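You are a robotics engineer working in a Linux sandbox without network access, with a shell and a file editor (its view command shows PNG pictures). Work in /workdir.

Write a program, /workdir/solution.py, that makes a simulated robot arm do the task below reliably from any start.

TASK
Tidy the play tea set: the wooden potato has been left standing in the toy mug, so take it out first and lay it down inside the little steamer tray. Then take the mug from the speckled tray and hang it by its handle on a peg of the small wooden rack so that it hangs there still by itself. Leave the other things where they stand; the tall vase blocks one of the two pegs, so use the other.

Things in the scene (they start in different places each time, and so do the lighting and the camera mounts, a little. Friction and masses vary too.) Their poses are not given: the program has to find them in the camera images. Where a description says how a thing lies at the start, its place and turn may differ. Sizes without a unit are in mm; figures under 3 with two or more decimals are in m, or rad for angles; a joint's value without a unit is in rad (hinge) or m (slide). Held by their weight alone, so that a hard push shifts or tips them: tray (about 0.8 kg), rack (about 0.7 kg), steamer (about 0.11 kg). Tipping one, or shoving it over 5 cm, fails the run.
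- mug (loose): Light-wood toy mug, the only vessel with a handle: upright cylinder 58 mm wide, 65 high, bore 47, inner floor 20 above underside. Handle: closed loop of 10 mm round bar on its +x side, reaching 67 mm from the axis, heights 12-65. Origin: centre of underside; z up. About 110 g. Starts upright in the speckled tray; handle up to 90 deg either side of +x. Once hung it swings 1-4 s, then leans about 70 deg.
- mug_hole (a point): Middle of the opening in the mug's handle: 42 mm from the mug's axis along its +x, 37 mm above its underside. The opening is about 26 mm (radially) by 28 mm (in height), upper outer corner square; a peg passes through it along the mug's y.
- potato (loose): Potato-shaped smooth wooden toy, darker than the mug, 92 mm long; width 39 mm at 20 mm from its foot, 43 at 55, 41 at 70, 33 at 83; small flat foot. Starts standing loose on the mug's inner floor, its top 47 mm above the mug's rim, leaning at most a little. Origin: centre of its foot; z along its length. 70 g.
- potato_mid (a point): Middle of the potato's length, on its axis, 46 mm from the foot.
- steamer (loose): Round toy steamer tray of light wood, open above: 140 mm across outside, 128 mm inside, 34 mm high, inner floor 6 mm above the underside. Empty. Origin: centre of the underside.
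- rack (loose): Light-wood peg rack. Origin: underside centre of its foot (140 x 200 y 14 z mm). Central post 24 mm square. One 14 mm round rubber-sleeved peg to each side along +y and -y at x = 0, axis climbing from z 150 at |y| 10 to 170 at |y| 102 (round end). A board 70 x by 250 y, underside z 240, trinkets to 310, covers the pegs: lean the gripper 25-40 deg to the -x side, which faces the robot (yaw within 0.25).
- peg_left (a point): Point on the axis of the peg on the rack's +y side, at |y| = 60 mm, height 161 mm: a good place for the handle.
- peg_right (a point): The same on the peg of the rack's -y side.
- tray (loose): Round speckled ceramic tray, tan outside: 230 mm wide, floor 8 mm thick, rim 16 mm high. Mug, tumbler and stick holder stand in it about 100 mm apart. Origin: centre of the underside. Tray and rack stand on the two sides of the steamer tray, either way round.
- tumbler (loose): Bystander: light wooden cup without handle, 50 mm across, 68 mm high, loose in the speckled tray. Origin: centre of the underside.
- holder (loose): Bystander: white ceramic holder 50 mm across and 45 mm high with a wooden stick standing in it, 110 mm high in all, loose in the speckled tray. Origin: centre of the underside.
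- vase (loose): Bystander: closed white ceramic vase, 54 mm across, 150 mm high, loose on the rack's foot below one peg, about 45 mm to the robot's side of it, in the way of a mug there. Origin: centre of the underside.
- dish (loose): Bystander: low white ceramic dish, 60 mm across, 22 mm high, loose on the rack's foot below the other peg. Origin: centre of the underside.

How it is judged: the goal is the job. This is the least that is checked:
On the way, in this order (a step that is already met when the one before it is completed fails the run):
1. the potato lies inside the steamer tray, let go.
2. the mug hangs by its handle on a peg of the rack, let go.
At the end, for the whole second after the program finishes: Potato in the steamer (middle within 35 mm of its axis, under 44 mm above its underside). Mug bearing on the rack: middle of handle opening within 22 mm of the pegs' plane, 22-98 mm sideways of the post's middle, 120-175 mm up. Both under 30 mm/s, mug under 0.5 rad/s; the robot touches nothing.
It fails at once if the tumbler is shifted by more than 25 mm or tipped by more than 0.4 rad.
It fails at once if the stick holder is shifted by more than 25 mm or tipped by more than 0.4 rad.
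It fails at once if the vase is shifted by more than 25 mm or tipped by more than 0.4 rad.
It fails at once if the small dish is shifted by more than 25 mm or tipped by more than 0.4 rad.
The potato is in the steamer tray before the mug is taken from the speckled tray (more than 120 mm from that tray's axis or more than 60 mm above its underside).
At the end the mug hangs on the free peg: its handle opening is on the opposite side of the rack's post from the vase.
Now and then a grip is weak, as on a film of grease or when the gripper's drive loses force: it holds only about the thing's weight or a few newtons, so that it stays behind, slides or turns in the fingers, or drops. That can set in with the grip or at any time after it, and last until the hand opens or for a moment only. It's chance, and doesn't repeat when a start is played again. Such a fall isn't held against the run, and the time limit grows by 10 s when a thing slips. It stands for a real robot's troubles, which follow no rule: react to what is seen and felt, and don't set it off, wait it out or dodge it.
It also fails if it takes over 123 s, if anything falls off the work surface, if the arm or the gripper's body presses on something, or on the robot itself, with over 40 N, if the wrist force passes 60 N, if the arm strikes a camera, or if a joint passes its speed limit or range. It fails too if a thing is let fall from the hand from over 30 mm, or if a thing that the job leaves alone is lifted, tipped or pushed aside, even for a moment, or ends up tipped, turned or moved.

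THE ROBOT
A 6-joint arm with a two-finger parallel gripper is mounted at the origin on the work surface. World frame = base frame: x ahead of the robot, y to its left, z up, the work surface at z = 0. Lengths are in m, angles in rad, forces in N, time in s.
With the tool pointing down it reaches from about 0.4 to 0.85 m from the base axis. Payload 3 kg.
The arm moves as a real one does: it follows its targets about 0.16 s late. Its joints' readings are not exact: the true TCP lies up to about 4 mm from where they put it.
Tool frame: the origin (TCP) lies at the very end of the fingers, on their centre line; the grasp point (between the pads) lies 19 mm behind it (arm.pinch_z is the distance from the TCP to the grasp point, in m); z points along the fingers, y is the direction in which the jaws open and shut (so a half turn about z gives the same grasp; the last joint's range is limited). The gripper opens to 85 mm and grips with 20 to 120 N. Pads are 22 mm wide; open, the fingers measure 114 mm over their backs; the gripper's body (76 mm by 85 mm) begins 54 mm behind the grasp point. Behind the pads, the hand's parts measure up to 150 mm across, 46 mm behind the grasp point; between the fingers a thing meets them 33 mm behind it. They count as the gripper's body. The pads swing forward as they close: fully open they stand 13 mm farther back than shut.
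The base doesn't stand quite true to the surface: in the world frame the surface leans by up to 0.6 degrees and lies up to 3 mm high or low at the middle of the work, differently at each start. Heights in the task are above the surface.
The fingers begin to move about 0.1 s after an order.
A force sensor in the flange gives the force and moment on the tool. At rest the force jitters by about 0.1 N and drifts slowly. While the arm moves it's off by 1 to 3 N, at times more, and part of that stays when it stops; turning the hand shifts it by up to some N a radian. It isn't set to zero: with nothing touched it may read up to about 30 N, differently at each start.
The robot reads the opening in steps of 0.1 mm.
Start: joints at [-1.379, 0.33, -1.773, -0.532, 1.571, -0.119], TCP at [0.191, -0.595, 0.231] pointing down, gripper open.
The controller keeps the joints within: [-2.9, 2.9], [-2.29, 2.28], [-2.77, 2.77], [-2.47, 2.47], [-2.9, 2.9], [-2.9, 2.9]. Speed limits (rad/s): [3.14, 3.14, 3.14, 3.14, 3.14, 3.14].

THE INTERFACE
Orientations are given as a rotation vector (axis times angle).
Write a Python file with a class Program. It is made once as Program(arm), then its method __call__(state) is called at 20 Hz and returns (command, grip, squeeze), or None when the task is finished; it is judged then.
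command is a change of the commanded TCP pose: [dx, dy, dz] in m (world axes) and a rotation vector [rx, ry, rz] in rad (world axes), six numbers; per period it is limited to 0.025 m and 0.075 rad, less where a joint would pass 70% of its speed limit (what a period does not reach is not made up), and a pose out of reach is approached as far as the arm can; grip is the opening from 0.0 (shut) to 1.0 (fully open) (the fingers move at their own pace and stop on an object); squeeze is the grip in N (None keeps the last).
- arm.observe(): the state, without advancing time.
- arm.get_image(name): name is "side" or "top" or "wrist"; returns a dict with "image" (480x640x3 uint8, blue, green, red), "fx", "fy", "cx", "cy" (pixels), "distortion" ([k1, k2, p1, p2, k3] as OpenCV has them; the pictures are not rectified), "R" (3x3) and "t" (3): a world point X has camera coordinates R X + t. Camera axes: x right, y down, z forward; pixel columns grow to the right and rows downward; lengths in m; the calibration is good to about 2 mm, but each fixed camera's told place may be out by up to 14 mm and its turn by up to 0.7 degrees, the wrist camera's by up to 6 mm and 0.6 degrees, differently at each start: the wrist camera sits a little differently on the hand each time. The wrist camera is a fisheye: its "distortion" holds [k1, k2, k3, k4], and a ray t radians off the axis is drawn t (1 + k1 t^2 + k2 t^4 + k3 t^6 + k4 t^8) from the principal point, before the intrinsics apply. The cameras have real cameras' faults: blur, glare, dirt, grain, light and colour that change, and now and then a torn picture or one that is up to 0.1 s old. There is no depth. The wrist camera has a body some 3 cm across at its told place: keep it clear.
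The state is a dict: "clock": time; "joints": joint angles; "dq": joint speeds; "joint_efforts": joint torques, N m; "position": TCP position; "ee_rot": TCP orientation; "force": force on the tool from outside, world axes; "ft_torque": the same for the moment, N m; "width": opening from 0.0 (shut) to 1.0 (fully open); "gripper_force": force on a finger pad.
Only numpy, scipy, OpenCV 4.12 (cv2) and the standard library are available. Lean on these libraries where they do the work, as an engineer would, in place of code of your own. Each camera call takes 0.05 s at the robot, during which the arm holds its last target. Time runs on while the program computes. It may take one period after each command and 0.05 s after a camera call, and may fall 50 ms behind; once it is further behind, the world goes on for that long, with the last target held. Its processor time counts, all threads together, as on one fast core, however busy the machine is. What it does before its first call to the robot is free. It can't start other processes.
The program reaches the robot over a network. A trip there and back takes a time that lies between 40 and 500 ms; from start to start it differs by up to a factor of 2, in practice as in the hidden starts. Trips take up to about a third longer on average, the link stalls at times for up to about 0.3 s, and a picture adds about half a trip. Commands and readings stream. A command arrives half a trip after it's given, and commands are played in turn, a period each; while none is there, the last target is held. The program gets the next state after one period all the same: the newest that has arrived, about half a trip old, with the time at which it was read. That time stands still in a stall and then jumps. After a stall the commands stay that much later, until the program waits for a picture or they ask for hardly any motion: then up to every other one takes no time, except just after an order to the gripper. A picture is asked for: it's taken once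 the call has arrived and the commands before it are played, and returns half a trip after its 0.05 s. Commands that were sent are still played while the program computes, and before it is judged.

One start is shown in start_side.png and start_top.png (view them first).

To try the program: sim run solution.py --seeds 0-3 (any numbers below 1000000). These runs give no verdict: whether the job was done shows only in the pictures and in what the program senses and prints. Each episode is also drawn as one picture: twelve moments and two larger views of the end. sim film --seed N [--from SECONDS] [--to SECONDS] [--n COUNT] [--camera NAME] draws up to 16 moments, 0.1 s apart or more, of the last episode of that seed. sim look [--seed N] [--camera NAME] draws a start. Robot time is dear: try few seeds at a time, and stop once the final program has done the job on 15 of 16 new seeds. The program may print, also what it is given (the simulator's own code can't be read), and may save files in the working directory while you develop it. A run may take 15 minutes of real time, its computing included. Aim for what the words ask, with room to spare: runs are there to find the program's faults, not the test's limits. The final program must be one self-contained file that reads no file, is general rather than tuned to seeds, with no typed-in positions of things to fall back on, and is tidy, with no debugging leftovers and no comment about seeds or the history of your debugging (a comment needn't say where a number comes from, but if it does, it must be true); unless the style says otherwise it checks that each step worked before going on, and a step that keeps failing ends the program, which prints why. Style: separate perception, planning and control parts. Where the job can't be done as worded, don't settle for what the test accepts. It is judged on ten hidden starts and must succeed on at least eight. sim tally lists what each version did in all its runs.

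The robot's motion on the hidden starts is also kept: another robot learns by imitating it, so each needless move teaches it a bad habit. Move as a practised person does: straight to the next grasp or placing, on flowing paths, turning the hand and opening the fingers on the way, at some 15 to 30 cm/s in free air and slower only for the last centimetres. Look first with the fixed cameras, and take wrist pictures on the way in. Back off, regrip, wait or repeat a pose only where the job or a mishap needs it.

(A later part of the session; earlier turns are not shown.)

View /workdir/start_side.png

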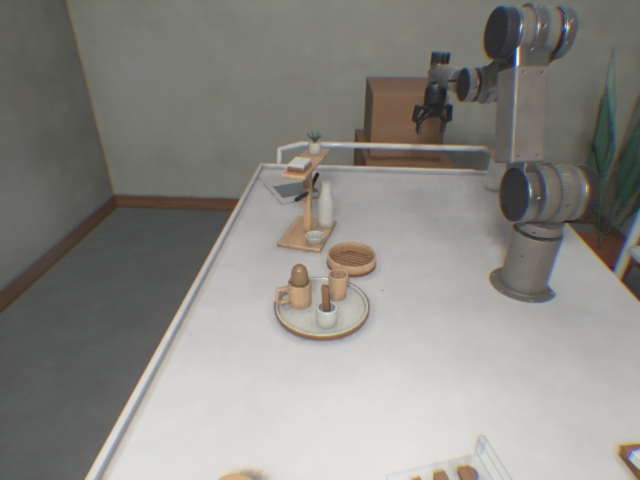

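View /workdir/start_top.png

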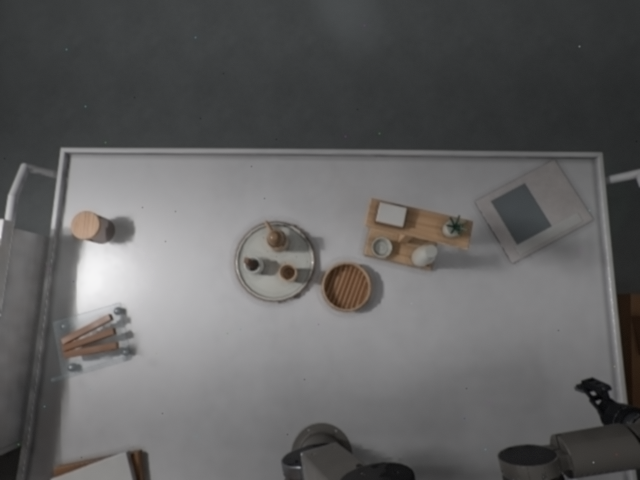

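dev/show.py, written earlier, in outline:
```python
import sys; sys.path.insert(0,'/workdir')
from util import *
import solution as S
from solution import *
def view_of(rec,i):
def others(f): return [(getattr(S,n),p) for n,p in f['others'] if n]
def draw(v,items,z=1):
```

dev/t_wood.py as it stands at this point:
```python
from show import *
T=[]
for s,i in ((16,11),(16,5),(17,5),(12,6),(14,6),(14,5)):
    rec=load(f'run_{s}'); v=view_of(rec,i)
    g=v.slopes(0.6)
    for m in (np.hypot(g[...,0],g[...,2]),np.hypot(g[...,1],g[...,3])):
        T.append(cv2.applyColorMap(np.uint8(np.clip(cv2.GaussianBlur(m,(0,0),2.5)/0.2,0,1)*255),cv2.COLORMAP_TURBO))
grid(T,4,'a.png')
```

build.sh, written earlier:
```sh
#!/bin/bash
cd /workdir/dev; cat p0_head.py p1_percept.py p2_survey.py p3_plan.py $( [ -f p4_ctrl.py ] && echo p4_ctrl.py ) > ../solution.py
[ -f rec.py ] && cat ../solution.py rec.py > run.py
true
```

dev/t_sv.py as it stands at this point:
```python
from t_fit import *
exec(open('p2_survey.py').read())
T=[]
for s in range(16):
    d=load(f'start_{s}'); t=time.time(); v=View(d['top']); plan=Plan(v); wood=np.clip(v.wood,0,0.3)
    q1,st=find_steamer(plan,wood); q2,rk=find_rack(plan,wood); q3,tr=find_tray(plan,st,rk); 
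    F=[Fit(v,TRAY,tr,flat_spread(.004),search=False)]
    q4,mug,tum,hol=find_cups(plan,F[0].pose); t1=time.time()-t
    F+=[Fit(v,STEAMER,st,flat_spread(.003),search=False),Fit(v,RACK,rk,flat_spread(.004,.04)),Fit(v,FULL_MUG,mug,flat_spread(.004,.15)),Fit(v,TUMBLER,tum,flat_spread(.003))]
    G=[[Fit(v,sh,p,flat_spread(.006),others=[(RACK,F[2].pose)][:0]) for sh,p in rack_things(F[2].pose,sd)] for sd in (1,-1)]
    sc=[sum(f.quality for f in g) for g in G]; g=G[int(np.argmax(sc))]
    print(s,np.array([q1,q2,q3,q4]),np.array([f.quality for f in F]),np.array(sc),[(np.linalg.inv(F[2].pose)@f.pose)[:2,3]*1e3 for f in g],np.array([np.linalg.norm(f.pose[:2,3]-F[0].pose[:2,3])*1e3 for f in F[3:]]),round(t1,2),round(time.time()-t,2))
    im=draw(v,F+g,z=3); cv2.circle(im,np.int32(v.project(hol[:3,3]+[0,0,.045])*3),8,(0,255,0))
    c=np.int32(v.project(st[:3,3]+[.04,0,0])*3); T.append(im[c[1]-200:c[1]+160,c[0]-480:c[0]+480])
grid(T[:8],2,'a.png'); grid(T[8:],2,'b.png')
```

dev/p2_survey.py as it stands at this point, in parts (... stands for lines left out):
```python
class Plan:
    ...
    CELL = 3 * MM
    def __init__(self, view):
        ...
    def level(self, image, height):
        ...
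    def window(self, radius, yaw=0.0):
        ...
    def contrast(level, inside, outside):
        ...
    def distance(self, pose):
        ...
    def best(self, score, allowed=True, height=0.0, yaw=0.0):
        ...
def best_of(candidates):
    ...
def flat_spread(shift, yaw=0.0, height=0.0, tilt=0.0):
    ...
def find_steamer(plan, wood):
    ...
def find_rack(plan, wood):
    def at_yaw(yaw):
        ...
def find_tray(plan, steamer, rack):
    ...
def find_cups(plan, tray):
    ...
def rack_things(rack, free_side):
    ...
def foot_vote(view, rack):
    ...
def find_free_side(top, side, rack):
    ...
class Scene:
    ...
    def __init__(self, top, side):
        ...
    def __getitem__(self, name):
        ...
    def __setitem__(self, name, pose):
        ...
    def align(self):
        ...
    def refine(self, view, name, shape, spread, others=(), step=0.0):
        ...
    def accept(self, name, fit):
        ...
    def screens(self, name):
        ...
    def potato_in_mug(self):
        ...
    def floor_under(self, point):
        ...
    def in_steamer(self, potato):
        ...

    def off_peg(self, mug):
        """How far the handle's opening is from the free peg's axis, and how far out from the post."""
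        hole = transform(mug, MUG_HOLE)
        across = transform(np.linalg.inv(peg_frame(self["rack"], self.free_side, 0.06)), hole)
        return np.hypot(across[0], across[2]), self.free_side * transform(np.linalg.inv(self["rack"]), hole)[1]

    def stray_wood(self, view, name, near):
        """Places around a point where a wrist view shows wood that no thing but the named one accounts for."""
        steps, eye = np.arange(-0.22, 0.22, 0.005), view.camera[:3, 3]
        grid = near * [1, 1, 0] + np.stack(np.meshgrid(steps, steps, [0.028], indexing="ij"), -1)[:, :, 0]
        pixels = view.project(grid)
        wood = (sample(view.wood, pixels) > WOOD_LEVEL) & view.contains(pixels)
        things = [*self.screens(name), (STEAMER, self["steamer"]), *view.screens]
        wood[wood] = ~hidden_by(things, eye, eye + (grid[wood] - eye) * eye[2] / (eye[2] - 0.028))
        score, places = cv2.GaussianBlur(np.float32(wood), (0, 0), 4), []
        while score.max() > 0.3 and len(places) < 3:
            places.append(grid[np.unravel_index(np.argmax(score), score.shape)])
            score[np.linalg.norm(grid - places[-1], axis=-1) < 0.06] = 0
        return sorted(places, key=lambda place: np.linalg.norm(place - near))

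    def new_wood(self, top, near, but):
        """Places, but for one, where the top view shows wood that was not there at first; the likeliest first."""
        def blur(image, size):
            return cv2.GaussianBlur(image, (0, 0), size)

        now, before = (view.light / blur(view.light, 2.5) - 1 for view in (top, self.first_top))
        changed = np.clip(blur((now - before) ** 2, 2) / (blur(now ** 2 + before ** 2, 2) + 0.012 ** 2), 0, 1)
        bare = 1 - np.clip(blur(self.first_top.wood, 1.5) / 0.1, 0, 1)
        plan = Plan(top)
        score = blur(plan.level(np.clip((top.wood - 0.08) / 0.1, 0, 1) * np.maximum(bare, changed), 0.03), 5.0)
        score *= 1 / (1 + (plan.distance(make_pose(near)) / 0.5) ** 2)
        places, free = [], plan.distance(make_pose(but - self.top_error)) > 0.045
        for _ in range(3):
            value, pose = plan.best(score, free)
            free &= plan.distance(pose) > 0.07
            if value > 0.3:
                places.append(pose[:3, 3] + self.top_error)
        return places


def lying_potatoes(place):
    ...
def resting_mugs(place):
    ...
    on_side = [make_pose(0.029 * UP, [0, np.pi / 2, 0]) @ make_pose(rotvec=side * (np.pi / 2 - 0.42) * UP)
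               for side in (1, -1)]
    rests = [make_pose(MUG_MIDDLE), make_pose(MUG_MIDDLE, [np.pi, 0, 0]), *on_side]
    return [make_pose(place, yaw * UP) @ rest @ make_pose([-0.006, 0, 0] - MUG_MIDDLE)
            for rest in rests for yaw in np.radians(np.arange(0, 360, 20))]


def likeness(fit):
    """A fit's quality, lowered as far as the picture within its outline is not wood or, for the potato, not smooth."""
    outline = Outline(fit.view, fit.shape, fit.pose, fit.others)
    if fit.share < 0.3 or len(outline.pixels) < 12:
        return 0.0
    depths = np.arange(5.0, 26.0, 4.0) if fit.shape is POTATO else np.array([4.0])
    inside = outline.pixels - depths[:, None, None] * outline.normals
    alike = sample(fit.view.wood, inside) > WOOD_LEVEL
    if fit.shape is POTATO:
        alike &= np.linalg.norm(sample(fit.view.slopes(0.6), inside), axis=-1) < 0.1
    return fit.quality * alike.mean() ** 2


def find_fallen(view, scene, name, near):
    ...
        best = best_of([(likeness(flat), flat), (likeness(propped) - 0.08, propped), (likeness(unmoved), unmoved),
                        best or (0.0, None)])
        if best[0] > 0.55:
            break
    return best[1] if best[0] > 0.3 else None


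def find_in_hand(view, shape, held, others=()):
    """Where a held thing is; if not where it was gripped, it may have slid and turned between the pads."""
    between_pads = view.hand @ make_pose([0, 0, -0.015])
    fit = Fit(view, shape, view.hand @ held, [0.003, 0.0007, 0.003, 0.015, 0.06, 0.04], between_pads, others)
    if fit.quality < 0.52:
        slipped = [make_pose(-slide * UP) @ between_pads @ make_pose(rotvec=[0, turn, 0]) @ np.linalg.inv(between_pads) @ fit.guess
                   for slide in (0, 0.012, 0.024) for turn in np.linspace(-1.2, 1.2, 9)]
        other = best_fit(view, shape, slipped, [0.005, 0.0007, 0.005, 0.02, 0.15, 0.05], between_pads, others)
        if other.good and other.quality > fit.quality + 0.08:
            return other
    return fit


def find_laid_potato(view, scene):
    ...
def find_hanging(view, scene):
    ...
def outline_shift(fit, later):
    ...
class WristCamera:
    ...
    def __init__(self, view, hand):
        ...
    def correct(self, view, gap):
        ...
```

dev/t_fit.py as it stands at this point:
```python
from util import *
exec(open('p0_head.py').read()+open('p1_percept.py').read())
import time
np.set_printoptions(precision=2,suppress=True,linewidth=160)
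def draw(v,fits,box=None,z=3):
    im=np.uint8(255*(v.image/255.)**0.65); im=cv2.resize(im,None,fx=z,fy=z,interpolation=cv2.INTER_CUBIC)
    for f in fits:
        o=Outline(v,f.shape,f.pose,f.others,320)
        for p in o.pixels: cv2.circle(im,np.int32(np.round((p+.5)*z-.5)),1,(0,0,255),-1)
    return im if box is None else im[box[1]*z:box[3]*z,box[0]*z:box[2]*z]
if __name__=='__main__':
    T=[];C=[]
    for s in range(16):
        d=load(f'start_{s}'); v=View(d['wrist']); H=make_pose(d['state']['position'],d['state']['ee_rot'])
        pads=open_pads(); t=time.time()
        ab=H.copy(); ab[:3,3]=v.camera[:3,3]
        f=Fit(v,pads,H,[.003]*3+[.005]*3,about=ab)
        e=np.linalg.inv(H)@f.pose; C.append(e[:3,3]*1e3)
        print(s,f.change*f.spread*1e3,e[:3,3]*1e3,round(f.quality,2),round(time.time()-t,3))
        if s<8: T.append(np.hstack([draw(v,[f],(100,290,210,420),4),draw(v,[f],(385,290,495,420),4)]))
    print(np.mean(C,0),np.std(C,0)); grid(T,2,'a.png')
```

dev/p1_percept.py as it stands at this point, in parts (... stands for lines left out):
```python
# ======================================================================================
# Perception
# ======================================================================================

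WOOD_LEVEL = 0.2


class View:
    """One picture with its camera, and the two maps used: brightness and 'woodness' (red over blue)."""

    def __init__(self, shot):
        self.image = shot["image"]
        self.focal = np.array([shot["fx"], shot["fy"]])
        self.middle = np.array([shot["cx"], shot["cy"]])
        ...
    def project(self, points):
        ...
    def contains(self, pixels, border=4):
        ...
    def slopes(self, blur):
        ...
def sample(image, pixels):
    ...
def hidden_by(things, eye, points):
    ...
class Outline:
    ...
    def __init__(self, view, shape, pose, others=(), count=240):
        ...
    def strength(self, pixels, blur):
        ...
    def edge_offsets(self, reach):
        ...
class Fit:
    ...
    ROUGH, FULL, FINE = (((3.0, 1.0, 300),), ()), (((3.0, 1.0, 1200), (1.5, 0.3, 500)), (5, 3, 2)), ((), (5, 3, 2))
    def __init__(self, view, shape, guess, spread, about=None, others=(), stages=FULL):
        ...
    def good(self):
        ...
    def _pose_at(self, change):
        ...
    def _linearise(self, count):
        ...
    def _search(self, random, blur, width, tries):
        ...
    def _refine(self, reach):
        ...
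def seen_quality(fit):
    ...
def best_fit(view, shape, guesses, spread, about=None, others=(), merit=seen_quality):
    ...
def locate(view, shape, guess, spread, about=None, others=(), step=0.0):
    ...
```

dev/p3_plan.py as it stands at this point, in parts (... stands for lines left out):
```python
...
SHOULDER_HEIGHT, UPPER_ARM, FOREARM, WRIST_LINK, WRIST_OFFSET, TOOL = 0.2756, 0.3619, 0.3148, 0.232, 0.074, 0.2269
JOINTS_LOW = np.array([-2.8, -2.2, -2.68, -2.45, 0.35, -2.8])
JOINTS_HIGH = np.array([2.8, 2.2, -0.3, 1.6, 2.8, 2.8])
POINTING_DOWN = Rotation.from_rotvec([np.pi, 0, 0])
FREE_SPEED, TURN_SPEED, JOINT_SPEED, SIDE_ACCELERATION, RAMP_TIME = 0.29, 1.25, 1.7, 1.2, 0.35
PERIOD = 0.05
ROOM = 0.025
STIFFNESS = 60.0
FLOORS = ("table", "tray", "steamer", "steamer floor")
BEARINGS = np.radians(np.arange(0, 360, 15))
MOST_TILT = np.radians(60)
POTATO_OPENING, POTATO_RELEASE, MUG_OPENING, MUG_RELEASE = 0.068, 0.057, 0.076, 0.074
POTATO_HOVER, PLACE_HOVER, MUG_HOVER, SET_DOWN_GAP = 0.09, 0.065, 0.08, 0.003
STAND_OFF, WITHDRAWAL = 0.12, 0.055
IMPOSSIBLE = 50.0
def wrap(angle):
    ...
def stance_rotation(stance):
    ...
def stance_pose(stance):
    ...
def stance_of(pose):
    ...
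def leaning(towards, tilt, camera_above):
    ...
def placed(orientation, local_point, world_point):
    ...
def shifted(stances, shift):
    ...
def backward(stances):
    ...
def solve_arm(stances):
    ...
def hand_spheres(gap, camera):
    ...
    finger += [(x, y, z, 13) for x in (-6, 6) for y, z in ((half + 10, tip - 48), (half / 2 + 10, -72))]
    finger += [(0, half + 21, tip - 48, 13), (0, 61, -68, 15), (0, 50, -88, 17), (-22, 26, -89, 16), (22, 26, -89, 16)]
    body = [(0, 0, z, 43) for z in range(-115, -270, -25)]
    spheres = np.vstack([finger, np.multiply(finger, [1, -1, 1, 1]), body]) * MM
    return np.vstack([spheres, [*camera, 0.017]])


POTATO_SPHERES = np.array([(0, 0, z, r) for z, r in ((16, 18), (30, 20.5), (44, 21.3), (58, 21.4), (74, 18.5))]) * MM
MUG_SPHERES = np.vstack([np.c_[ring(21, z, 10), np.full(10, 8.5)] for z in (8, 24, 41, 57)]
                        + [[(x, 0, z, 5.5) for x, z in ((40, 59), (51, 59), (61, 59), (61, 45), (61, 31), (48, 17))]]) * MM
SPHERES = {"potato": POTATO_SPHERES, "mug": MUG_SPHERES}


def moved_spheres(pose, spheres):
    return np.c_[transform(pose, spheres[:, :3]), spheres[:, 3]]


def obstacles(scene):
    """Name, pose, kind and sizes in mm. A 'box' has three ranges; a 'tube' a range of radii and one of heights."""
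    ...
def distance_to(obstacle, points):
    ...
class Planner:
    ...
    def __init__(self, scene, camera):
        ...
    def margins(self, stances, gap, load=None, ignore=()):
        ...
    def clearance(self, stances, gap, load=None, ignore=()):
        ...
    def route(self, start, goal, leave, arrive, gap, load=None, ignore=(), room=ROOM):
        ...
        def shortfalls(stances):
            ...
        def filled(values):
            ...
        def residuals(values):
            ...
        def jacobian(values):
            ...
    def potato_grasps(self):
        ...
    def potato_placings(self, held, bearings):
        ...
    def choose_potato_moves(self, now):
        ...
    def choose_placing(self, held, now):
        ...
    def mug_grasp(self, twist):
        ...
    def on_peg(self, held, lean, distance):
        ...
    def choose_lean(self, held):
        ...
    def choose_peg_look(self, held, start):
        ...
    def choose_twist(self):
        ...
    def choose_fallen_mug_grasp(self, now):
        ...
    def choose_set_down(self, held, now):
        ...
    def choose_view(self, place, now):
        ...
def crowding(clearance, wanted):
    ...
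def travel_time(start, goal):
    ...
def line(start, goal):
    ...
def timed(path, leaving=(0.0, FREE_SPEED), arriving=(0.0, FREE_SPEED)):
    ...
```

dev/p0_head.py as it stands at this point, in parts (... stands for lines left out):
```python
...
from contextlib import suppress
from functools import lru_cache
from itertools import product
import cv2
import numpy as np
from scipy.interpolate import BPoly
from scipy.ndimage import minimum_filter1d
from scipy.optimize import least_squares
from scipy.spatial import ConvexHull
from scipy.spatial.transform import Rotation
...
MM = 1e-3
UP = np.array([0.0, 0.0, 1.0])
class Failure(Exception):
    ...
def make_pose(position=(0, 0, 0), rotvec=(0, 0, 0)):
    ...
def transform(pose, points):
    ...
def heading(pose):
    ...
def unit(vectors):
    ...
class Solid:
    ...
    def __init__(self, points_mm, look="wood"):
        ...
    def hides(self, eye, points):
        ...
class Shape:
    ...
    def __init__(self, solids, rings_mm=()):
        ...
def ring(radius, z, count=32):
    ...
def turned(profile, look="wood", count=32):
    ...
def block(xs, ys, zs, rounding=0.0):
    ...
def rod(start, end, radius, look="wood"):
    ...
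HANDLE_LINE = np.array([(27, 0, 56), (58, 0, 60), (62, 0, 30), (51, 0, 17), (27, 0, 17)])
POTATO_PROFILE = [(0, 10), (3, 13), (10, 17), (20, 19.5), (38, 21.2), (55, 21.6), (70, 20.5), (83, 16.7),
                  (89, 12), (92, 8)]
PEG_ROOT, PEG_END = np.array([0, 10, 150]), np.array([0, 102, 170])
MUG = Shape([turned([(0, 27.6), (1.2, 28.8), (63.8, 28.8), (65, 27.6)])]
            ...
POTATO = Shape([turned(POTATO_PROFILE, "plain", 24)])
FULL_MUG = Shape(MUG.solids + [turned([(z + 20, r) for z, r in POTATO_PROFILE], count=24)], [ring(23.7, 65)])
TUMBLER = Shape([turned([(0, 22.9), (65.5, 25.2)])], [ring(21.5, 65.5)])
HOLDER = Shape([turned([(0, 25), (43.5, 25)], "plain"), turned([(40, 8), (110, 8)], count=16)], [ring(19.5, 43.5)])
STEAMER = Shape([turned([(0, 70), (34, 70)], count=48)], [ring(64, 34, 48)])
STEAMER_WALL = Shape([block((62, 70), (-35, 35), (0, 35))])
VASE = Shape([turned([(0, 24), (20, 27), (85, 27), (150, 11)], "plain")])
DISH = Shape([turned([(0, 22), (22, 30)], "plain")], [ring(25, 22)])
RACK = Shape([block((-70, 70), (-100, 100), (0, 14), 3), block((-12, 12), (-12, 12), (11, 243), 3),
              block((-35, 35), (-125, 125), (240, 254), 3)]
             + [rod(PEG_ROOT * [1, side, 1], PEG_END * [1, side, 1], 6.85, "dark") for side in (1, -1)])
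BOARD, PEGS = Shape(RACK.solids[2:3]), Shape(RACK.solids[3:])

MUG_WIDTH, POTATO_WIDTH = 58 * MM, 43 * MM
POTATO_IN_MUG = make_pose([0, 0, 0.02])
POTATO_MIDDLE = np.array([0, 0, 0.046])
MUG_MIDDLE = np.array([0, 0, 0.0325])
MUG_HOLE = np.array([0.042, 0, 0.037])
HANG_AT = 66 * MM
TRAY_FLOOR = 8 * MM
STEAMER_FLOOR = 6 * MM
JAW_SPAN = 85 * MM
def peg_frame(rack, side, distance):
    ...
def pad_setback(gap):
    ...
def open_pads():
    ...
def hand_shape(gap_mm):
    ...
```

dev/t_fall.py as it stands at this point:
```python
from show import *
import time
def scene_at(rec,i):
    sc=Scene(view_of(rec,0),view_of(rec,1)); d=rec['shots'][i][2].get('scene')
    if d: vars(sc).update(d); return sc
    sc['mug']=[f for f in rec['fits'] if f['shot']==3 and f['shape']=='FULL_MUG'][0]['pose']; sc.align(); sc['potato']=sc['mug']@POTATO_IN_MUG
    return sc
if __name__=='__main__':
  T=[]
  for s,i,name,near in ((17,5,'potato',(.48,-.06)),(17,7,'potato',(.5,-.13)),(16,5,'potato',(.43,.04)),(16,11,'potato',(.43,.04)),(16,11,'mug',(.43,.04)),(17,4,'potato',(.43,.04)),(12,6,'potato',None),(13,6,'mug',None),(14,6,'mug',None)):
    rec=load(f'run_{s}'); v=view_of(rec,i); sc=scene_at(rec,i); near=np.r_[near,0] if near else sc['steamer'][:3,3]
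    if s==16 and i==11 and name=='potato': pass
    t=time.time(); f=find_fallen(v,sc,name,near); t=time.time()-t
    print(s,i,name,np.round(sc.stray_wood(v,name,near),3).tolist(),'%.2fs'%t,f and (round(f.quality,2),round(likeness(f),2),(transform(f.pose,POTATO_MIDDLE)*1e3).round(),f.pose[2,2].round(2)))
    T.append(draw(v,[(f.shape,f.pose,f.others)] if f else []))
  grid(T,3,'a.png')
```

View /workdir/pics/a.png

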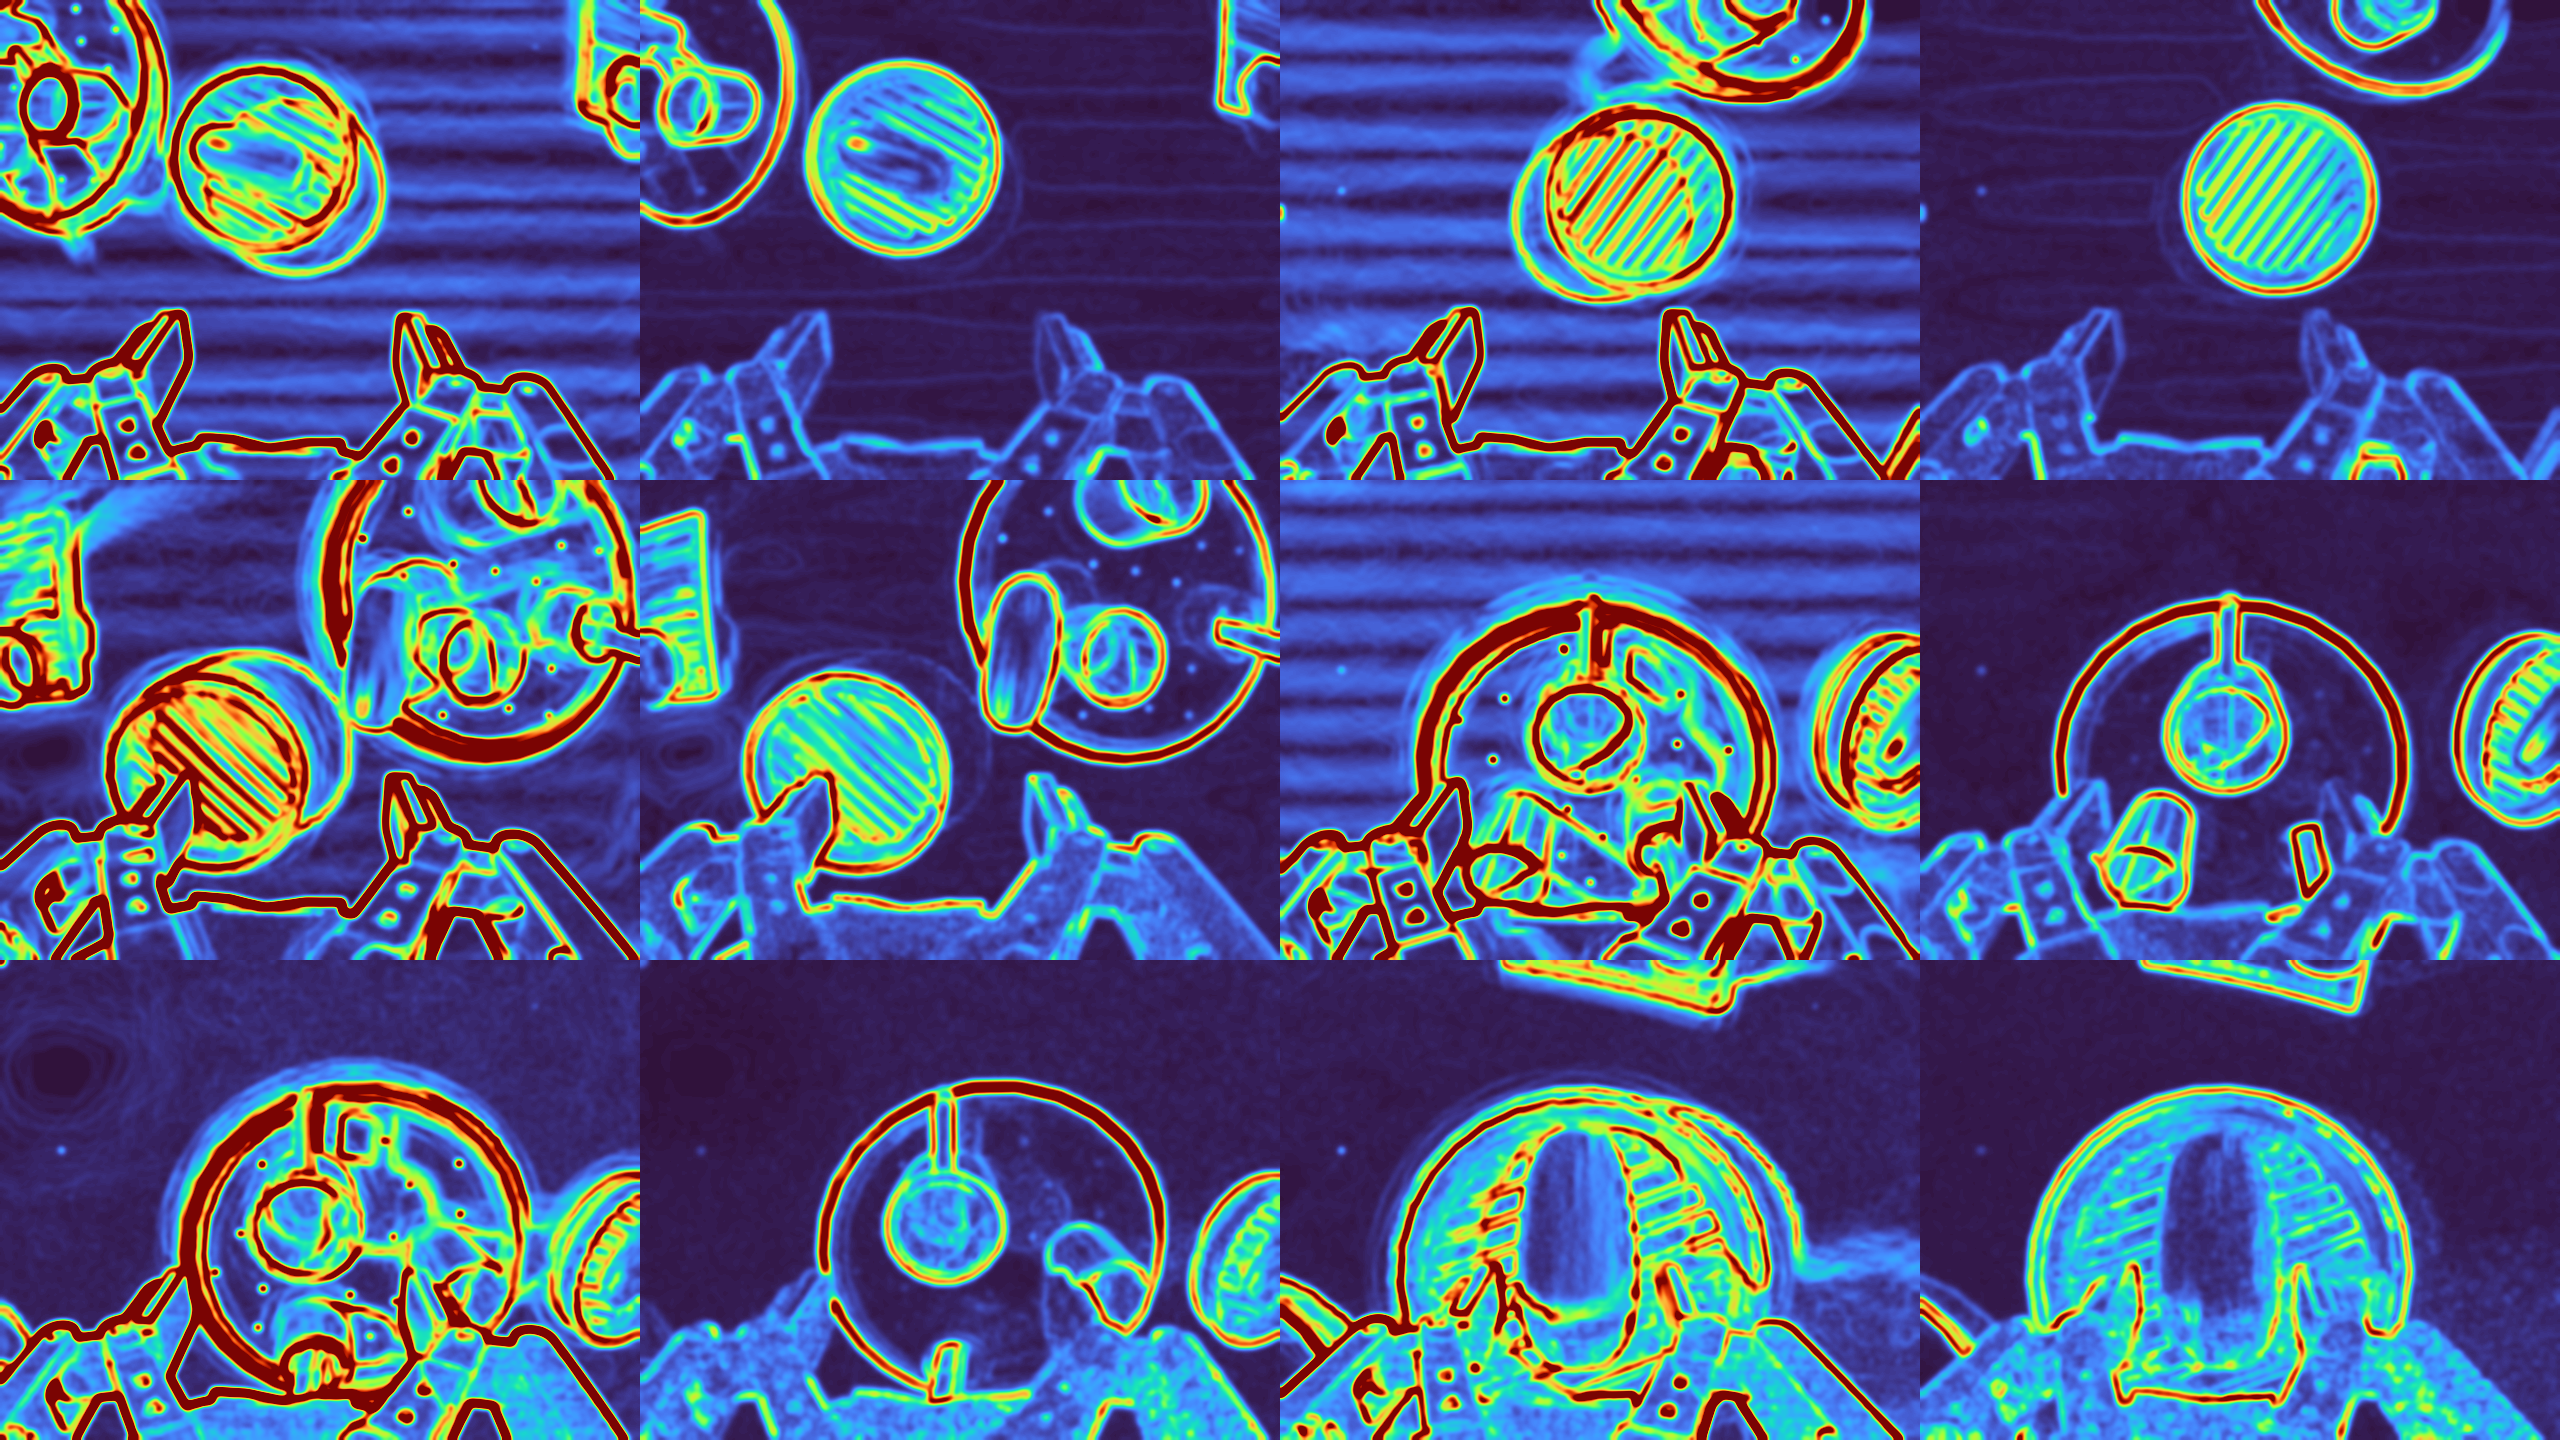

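```bash
cd /workdir/dev && export OMP_NUM_THREADS=1 OPENBLAS_NUM_THREADS=1 && cat > t_wood.py <<'P'
from show import *
T=[]
for s,i in ((16,11),(16,5),(17,5),(12,6),(14,6),(14,5),(13,5),(4,5),(4,4),(9,4),(15,5),(10,5)):
    rec=load(f'run_{s}'); v=view_of(rec,i)
    m=cv2.GaussianBlur(np.abs(cv2.Laplacian(cv2.GaussianBlur(v.maps,(0,0),1.3),-1)).sum(-1),(0,0),2.5)
    T.append(cv2.applyColorMap(np.uint8(np.clip(m/0.02,0,1)*255),cv2.COLORMAP_TURBO))
grid(T,4,'a.png')
P
python3 t_wood.py
```

View /workdir/pics/a.png

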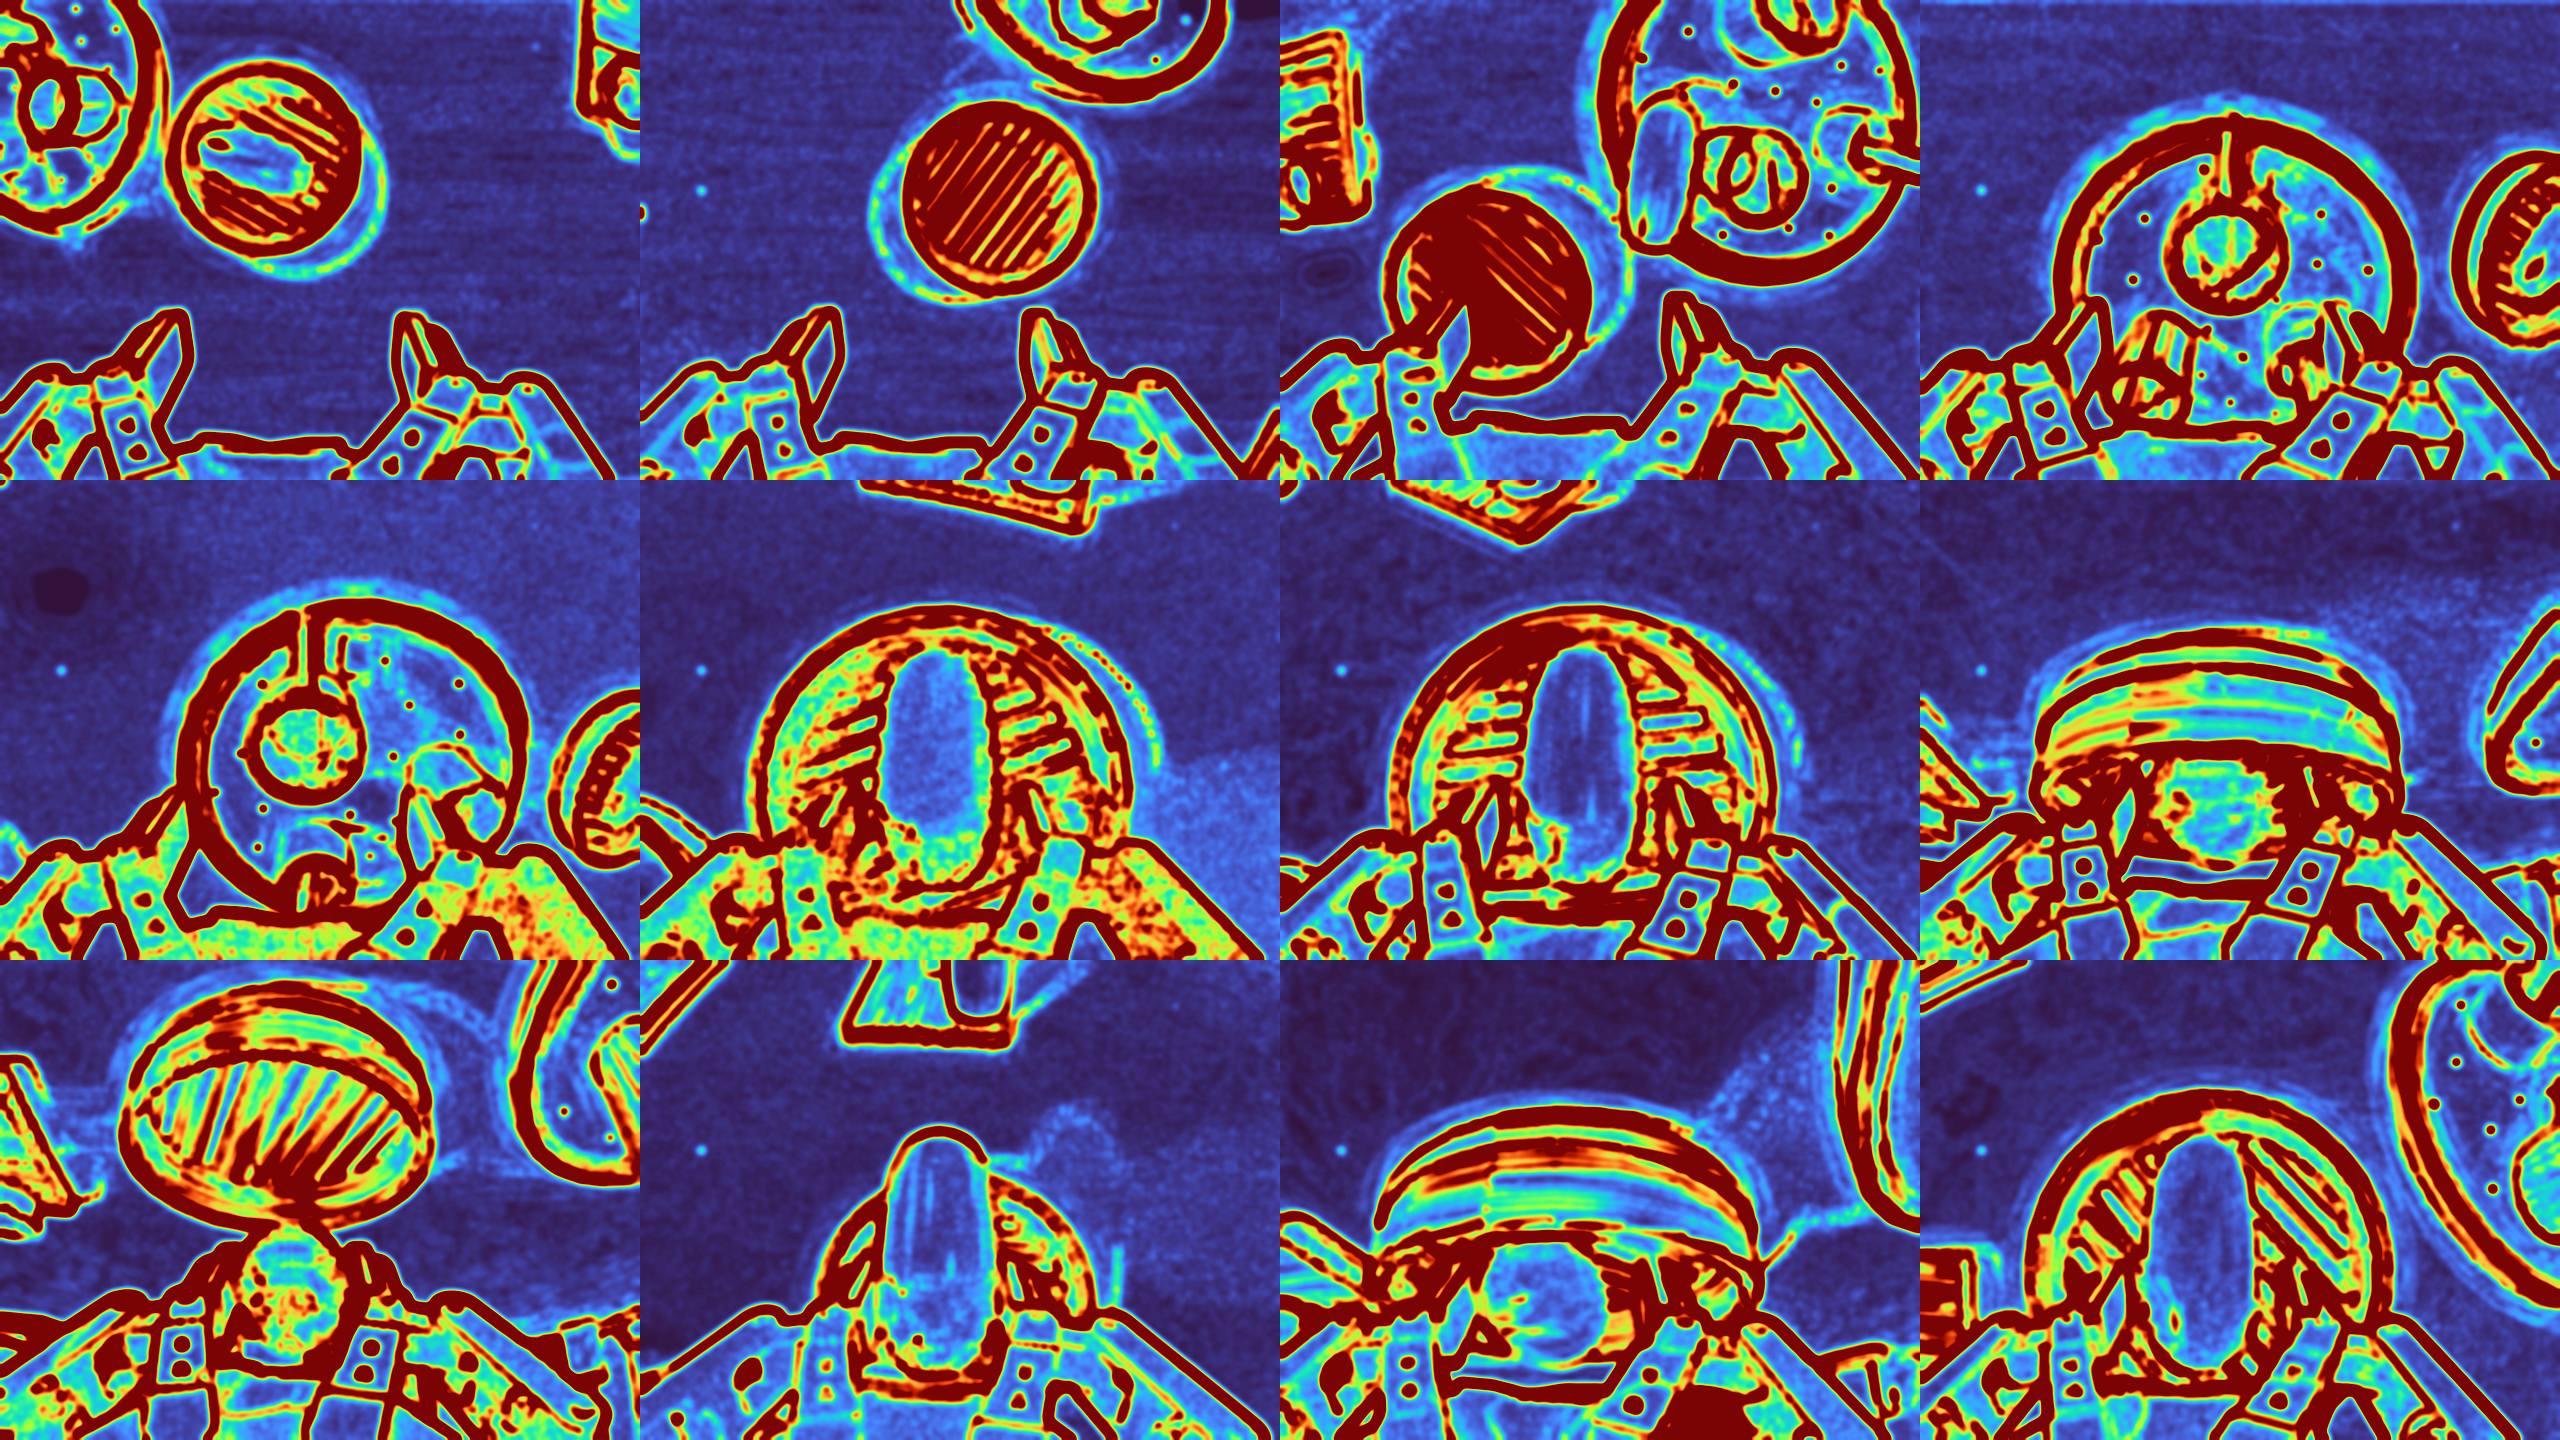

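```bash
cd /workdir/dev && export OMP_NUM_THREADS=1 OPENBLAS_NUM_THREADS=1 && python3 - <<'P'
def sub(path, old, new):
    s=open(path).read(); assert s.count(old)==1,(path,old,s.count(old)); open(path,'w').write(s.replace(old,new))
s=open('p2_survey.py').read()
a=s.index('def likeness'); b=s.index('def find_in_hand(')
s=s[:a]+'''class FallenSearch:
    """Finds the potato or the mug in a wrist view, at rest in any way, by wood that nothing else accounts for."""

    def __init__(self, view, scene, name):
        self.view, self.scene, self.name = view, scene, name
        self.others = scene.screens(name)
        self.cue = np.float32(view.wood > 0.2)
        if name == "potato":
            self.shape, self.guesses, self.accounted = POTATO, lying_potatoes, self.others
            self.core = np.vstack([ring(10, z, 6) for z in range(16, 80, 6)]) * MM
            grain = np.abs(cv2.Laplacian(cv2.GaussianBlur(view.maps, (0, 0), 1.3), -1)).sum(-1)
            self.cue *= np.clip((0.016 - cv2.GaussianBlur(grain, (0, 0), 2.5)) / 0.005, 0, 1)
        else:
            self.shape, self.guesses, self.core = MUG, resting_mugs, MUG_SPHERES[:, :3]
            self.accounted = [*self.others, (STEAMER, scene["steamer"])]

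    def places(self, near):
        """Points of the floor under stray wood around a point, the nearest first, and then that point's own."""
        steps, eye, height = np.arange(-0.22, 0.22, 0.005), self.view.camera[:3, 3], 0.028
        grid = near * [1, 1, 0] + np.stack(np.meshgrid(steps, steps, [height], indexing="ij"), -1)[:, :, 0]
        pixels = self.view.project(grid)
        wood = sample(self.cue, pixels) * self.view.contains(pixels)
        on_floor = eye + (grid[wood > 0] - eye) * eye[2] / (eye[2] - height)
        wood[wood > 0] *= ~hidden_by([*self.accounted, *self.view.screens], eye, on_floor)
        score, points = cv2.GaussianBlur(wood, (0, 0), 4), []
        while score.max() > 0.22 and len(points) < 3:
            points.append(grid[np.unravel_index(np.argmax(score), score.shape)])
            score[np.linalg.norm(grid - points[-1], axis=-1) < 0.06] = 0
        points.sort(key=lambda point: np.linalg.norm(point - near))
        return [np.r_[point[:2], self.scene.floor_under(point)] for point in [*points, near]]

    def cover(self, pose):
        """How far the picture shows the thing's surface where it would be in that pose."""
        points = transform(pose, self.core)
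        pixels = self.view.project(points)
        seen = self.view.contains(pixels) & ~hidden_by([*self.others, *self.view.screens], self.view.camera[:3, 3], points)
        return (sample(self.cue, pixels[None])[0] * seen).sum() / max(seen.sum(), 0.35 * len(points))

    def merit(self, fit):
        return seen_quality(fit) * self.cover(fit.pose) ** 2

    def find(self, near):
        """The best fit that is unmoved, flat on the floor or propped up by something; None if there is none."""
        view, shape, others = self.view, self.shape, self.others
        unmoved = Fit(view, shape, self.scene[self.name], flat_spread(0.005, 0.15, 0.002, 0.03), others=others)
        options = [(self.merit(unmoved), unmoved)]
        for place in self.places(near):
            about, guesses = make_pose(place + 0.025 * UP), sorted(self.guesses(place), key=self.cover)
            flat = best_fit(view, shape, guesses[-len(guesses) // 2:], flat_spread(0.007, 0.12, 0.002, 0.02),
                            about, others, self.merit)
            tilted = [make_pose(0.008 * UP) @ about @ make_pose(rotvec=[x, y, 0]) @ np.linalg.inv(about) @ flat.pose
                      for x, y in product((-0.35, 0, 0.35), repeat=2)]
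            propped = best_fit(view, shape, tilted, flat_spread(0.006, 0.1, 0.005, 0.15), about, others, self.merit)
            options += [(self.merit(flat), flat), (self.merit(propped) - 0.06, propped)]
            if best_of(options)[0] > 0.55:
                break
        merit, fit = best_of(options)
        return fit if merit > 0.28 else None


'''+s[b:]
a=s.index('    def stray_wood'); b=s.index('    def new_wood')
s=s[:a]+s[b:]
open('p2_survey.py','w').write(s)
sub('p1_percept.py','WOOD_LEVEL = 0.2\n\n\n','')
s=open('p3_plan.py').read()
a=s.index('POTATO_SPHERES = '); b=s.index('def moved_spheres')
blk=s[a:b].rstrip()+'\n'; open('p3_plan.py','w').write(s[:a]+s[b:])
sub('p0_head.py','\nMUG_WIDTH, POTATO_WIDTH =','\n'+blk+'\nMUG_WIDTH, POTATO_WIDTH =')
sub('t_fall.py','f=find_fallen(v,sc,name,near)','FS=FallenSearch(v,sc,name); f=FS.find(near)')
sub('t_fall.py','sc.stray_wood(v,name,near)','FS.places(near)')
sub('t_fall.py','likeness(f)','FS.merit(f)')
P
./build.sh; python3 t_fall.py
```

View /workdir/pics/a.png

```text
17 5 potato [[0.51, -0.105, 0.005], [0.48, -0.06, -0.003]] 0.74s (np.float32(0.8), np.float64(0.78), array([ 507., -103.,   25.]), np.float64(-0.0))
17 7 potato [[0.51, -0.1, 0.005], [0.5, -0.13, 0.005]] 0.72s (np.float32(0.7), np.float64(0.6), array([ 506., -102.,   28.]), np.float64(0.01))
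16 5 potato [[0.485, 0.045, 0.005], [0.43, 0.04, 0.005]] 1.61s None
16 11 potato [[0.44, 0.045, 0.005], [0.495, 0.07, -0.001], [0.43, 0.04, 0.005]] 2.03s (np.float32(0.52), np.float64(0.46), array([437.,  50.,  25.]), np.float64(0.01))
16 11 mug [[0.485, 0.195, 0.007], [0.495, 0.255, 0.007], [0.43, 0.04, 0.005]] 0.90s (np.float32(0.81), np.float64(0.81), array([485., 201.,  53.]), np.float64(1.0))
17 4 potato [[0.385, 0.045, 0.003], [0.49, -0.005, 0.003], [0.48, -0.105, 0.005], [0.43, 0.04, 0.003]] 2.04s (np.float32(0.73), np.float64(0.73), array([ 495., -103.,   24.]), np.float64(-0.01))
12 6 potato [[0.473, 0.069, 0.003], [0.468, 0.064, 0.003]] 1.39s None
13 6 mug [[0.619, 0.197, 0.005], [0.574, 0.237, 0.005], [0.469, 0.022, 0.003]] 0.89s (np.float32(0.84), np.float64(0.84), array([581., 220.,  51.]), np.float64(1.0))
14 6 mug [[0.587, 0.295, 0.004], [0.647, 0.295, 0.004], [0.447, 0.08, 0.002]] 0.69s (np.float32(0.89), np.float64(0.85), array([594., 294.,  23.]), np.float64(-1.0))
```

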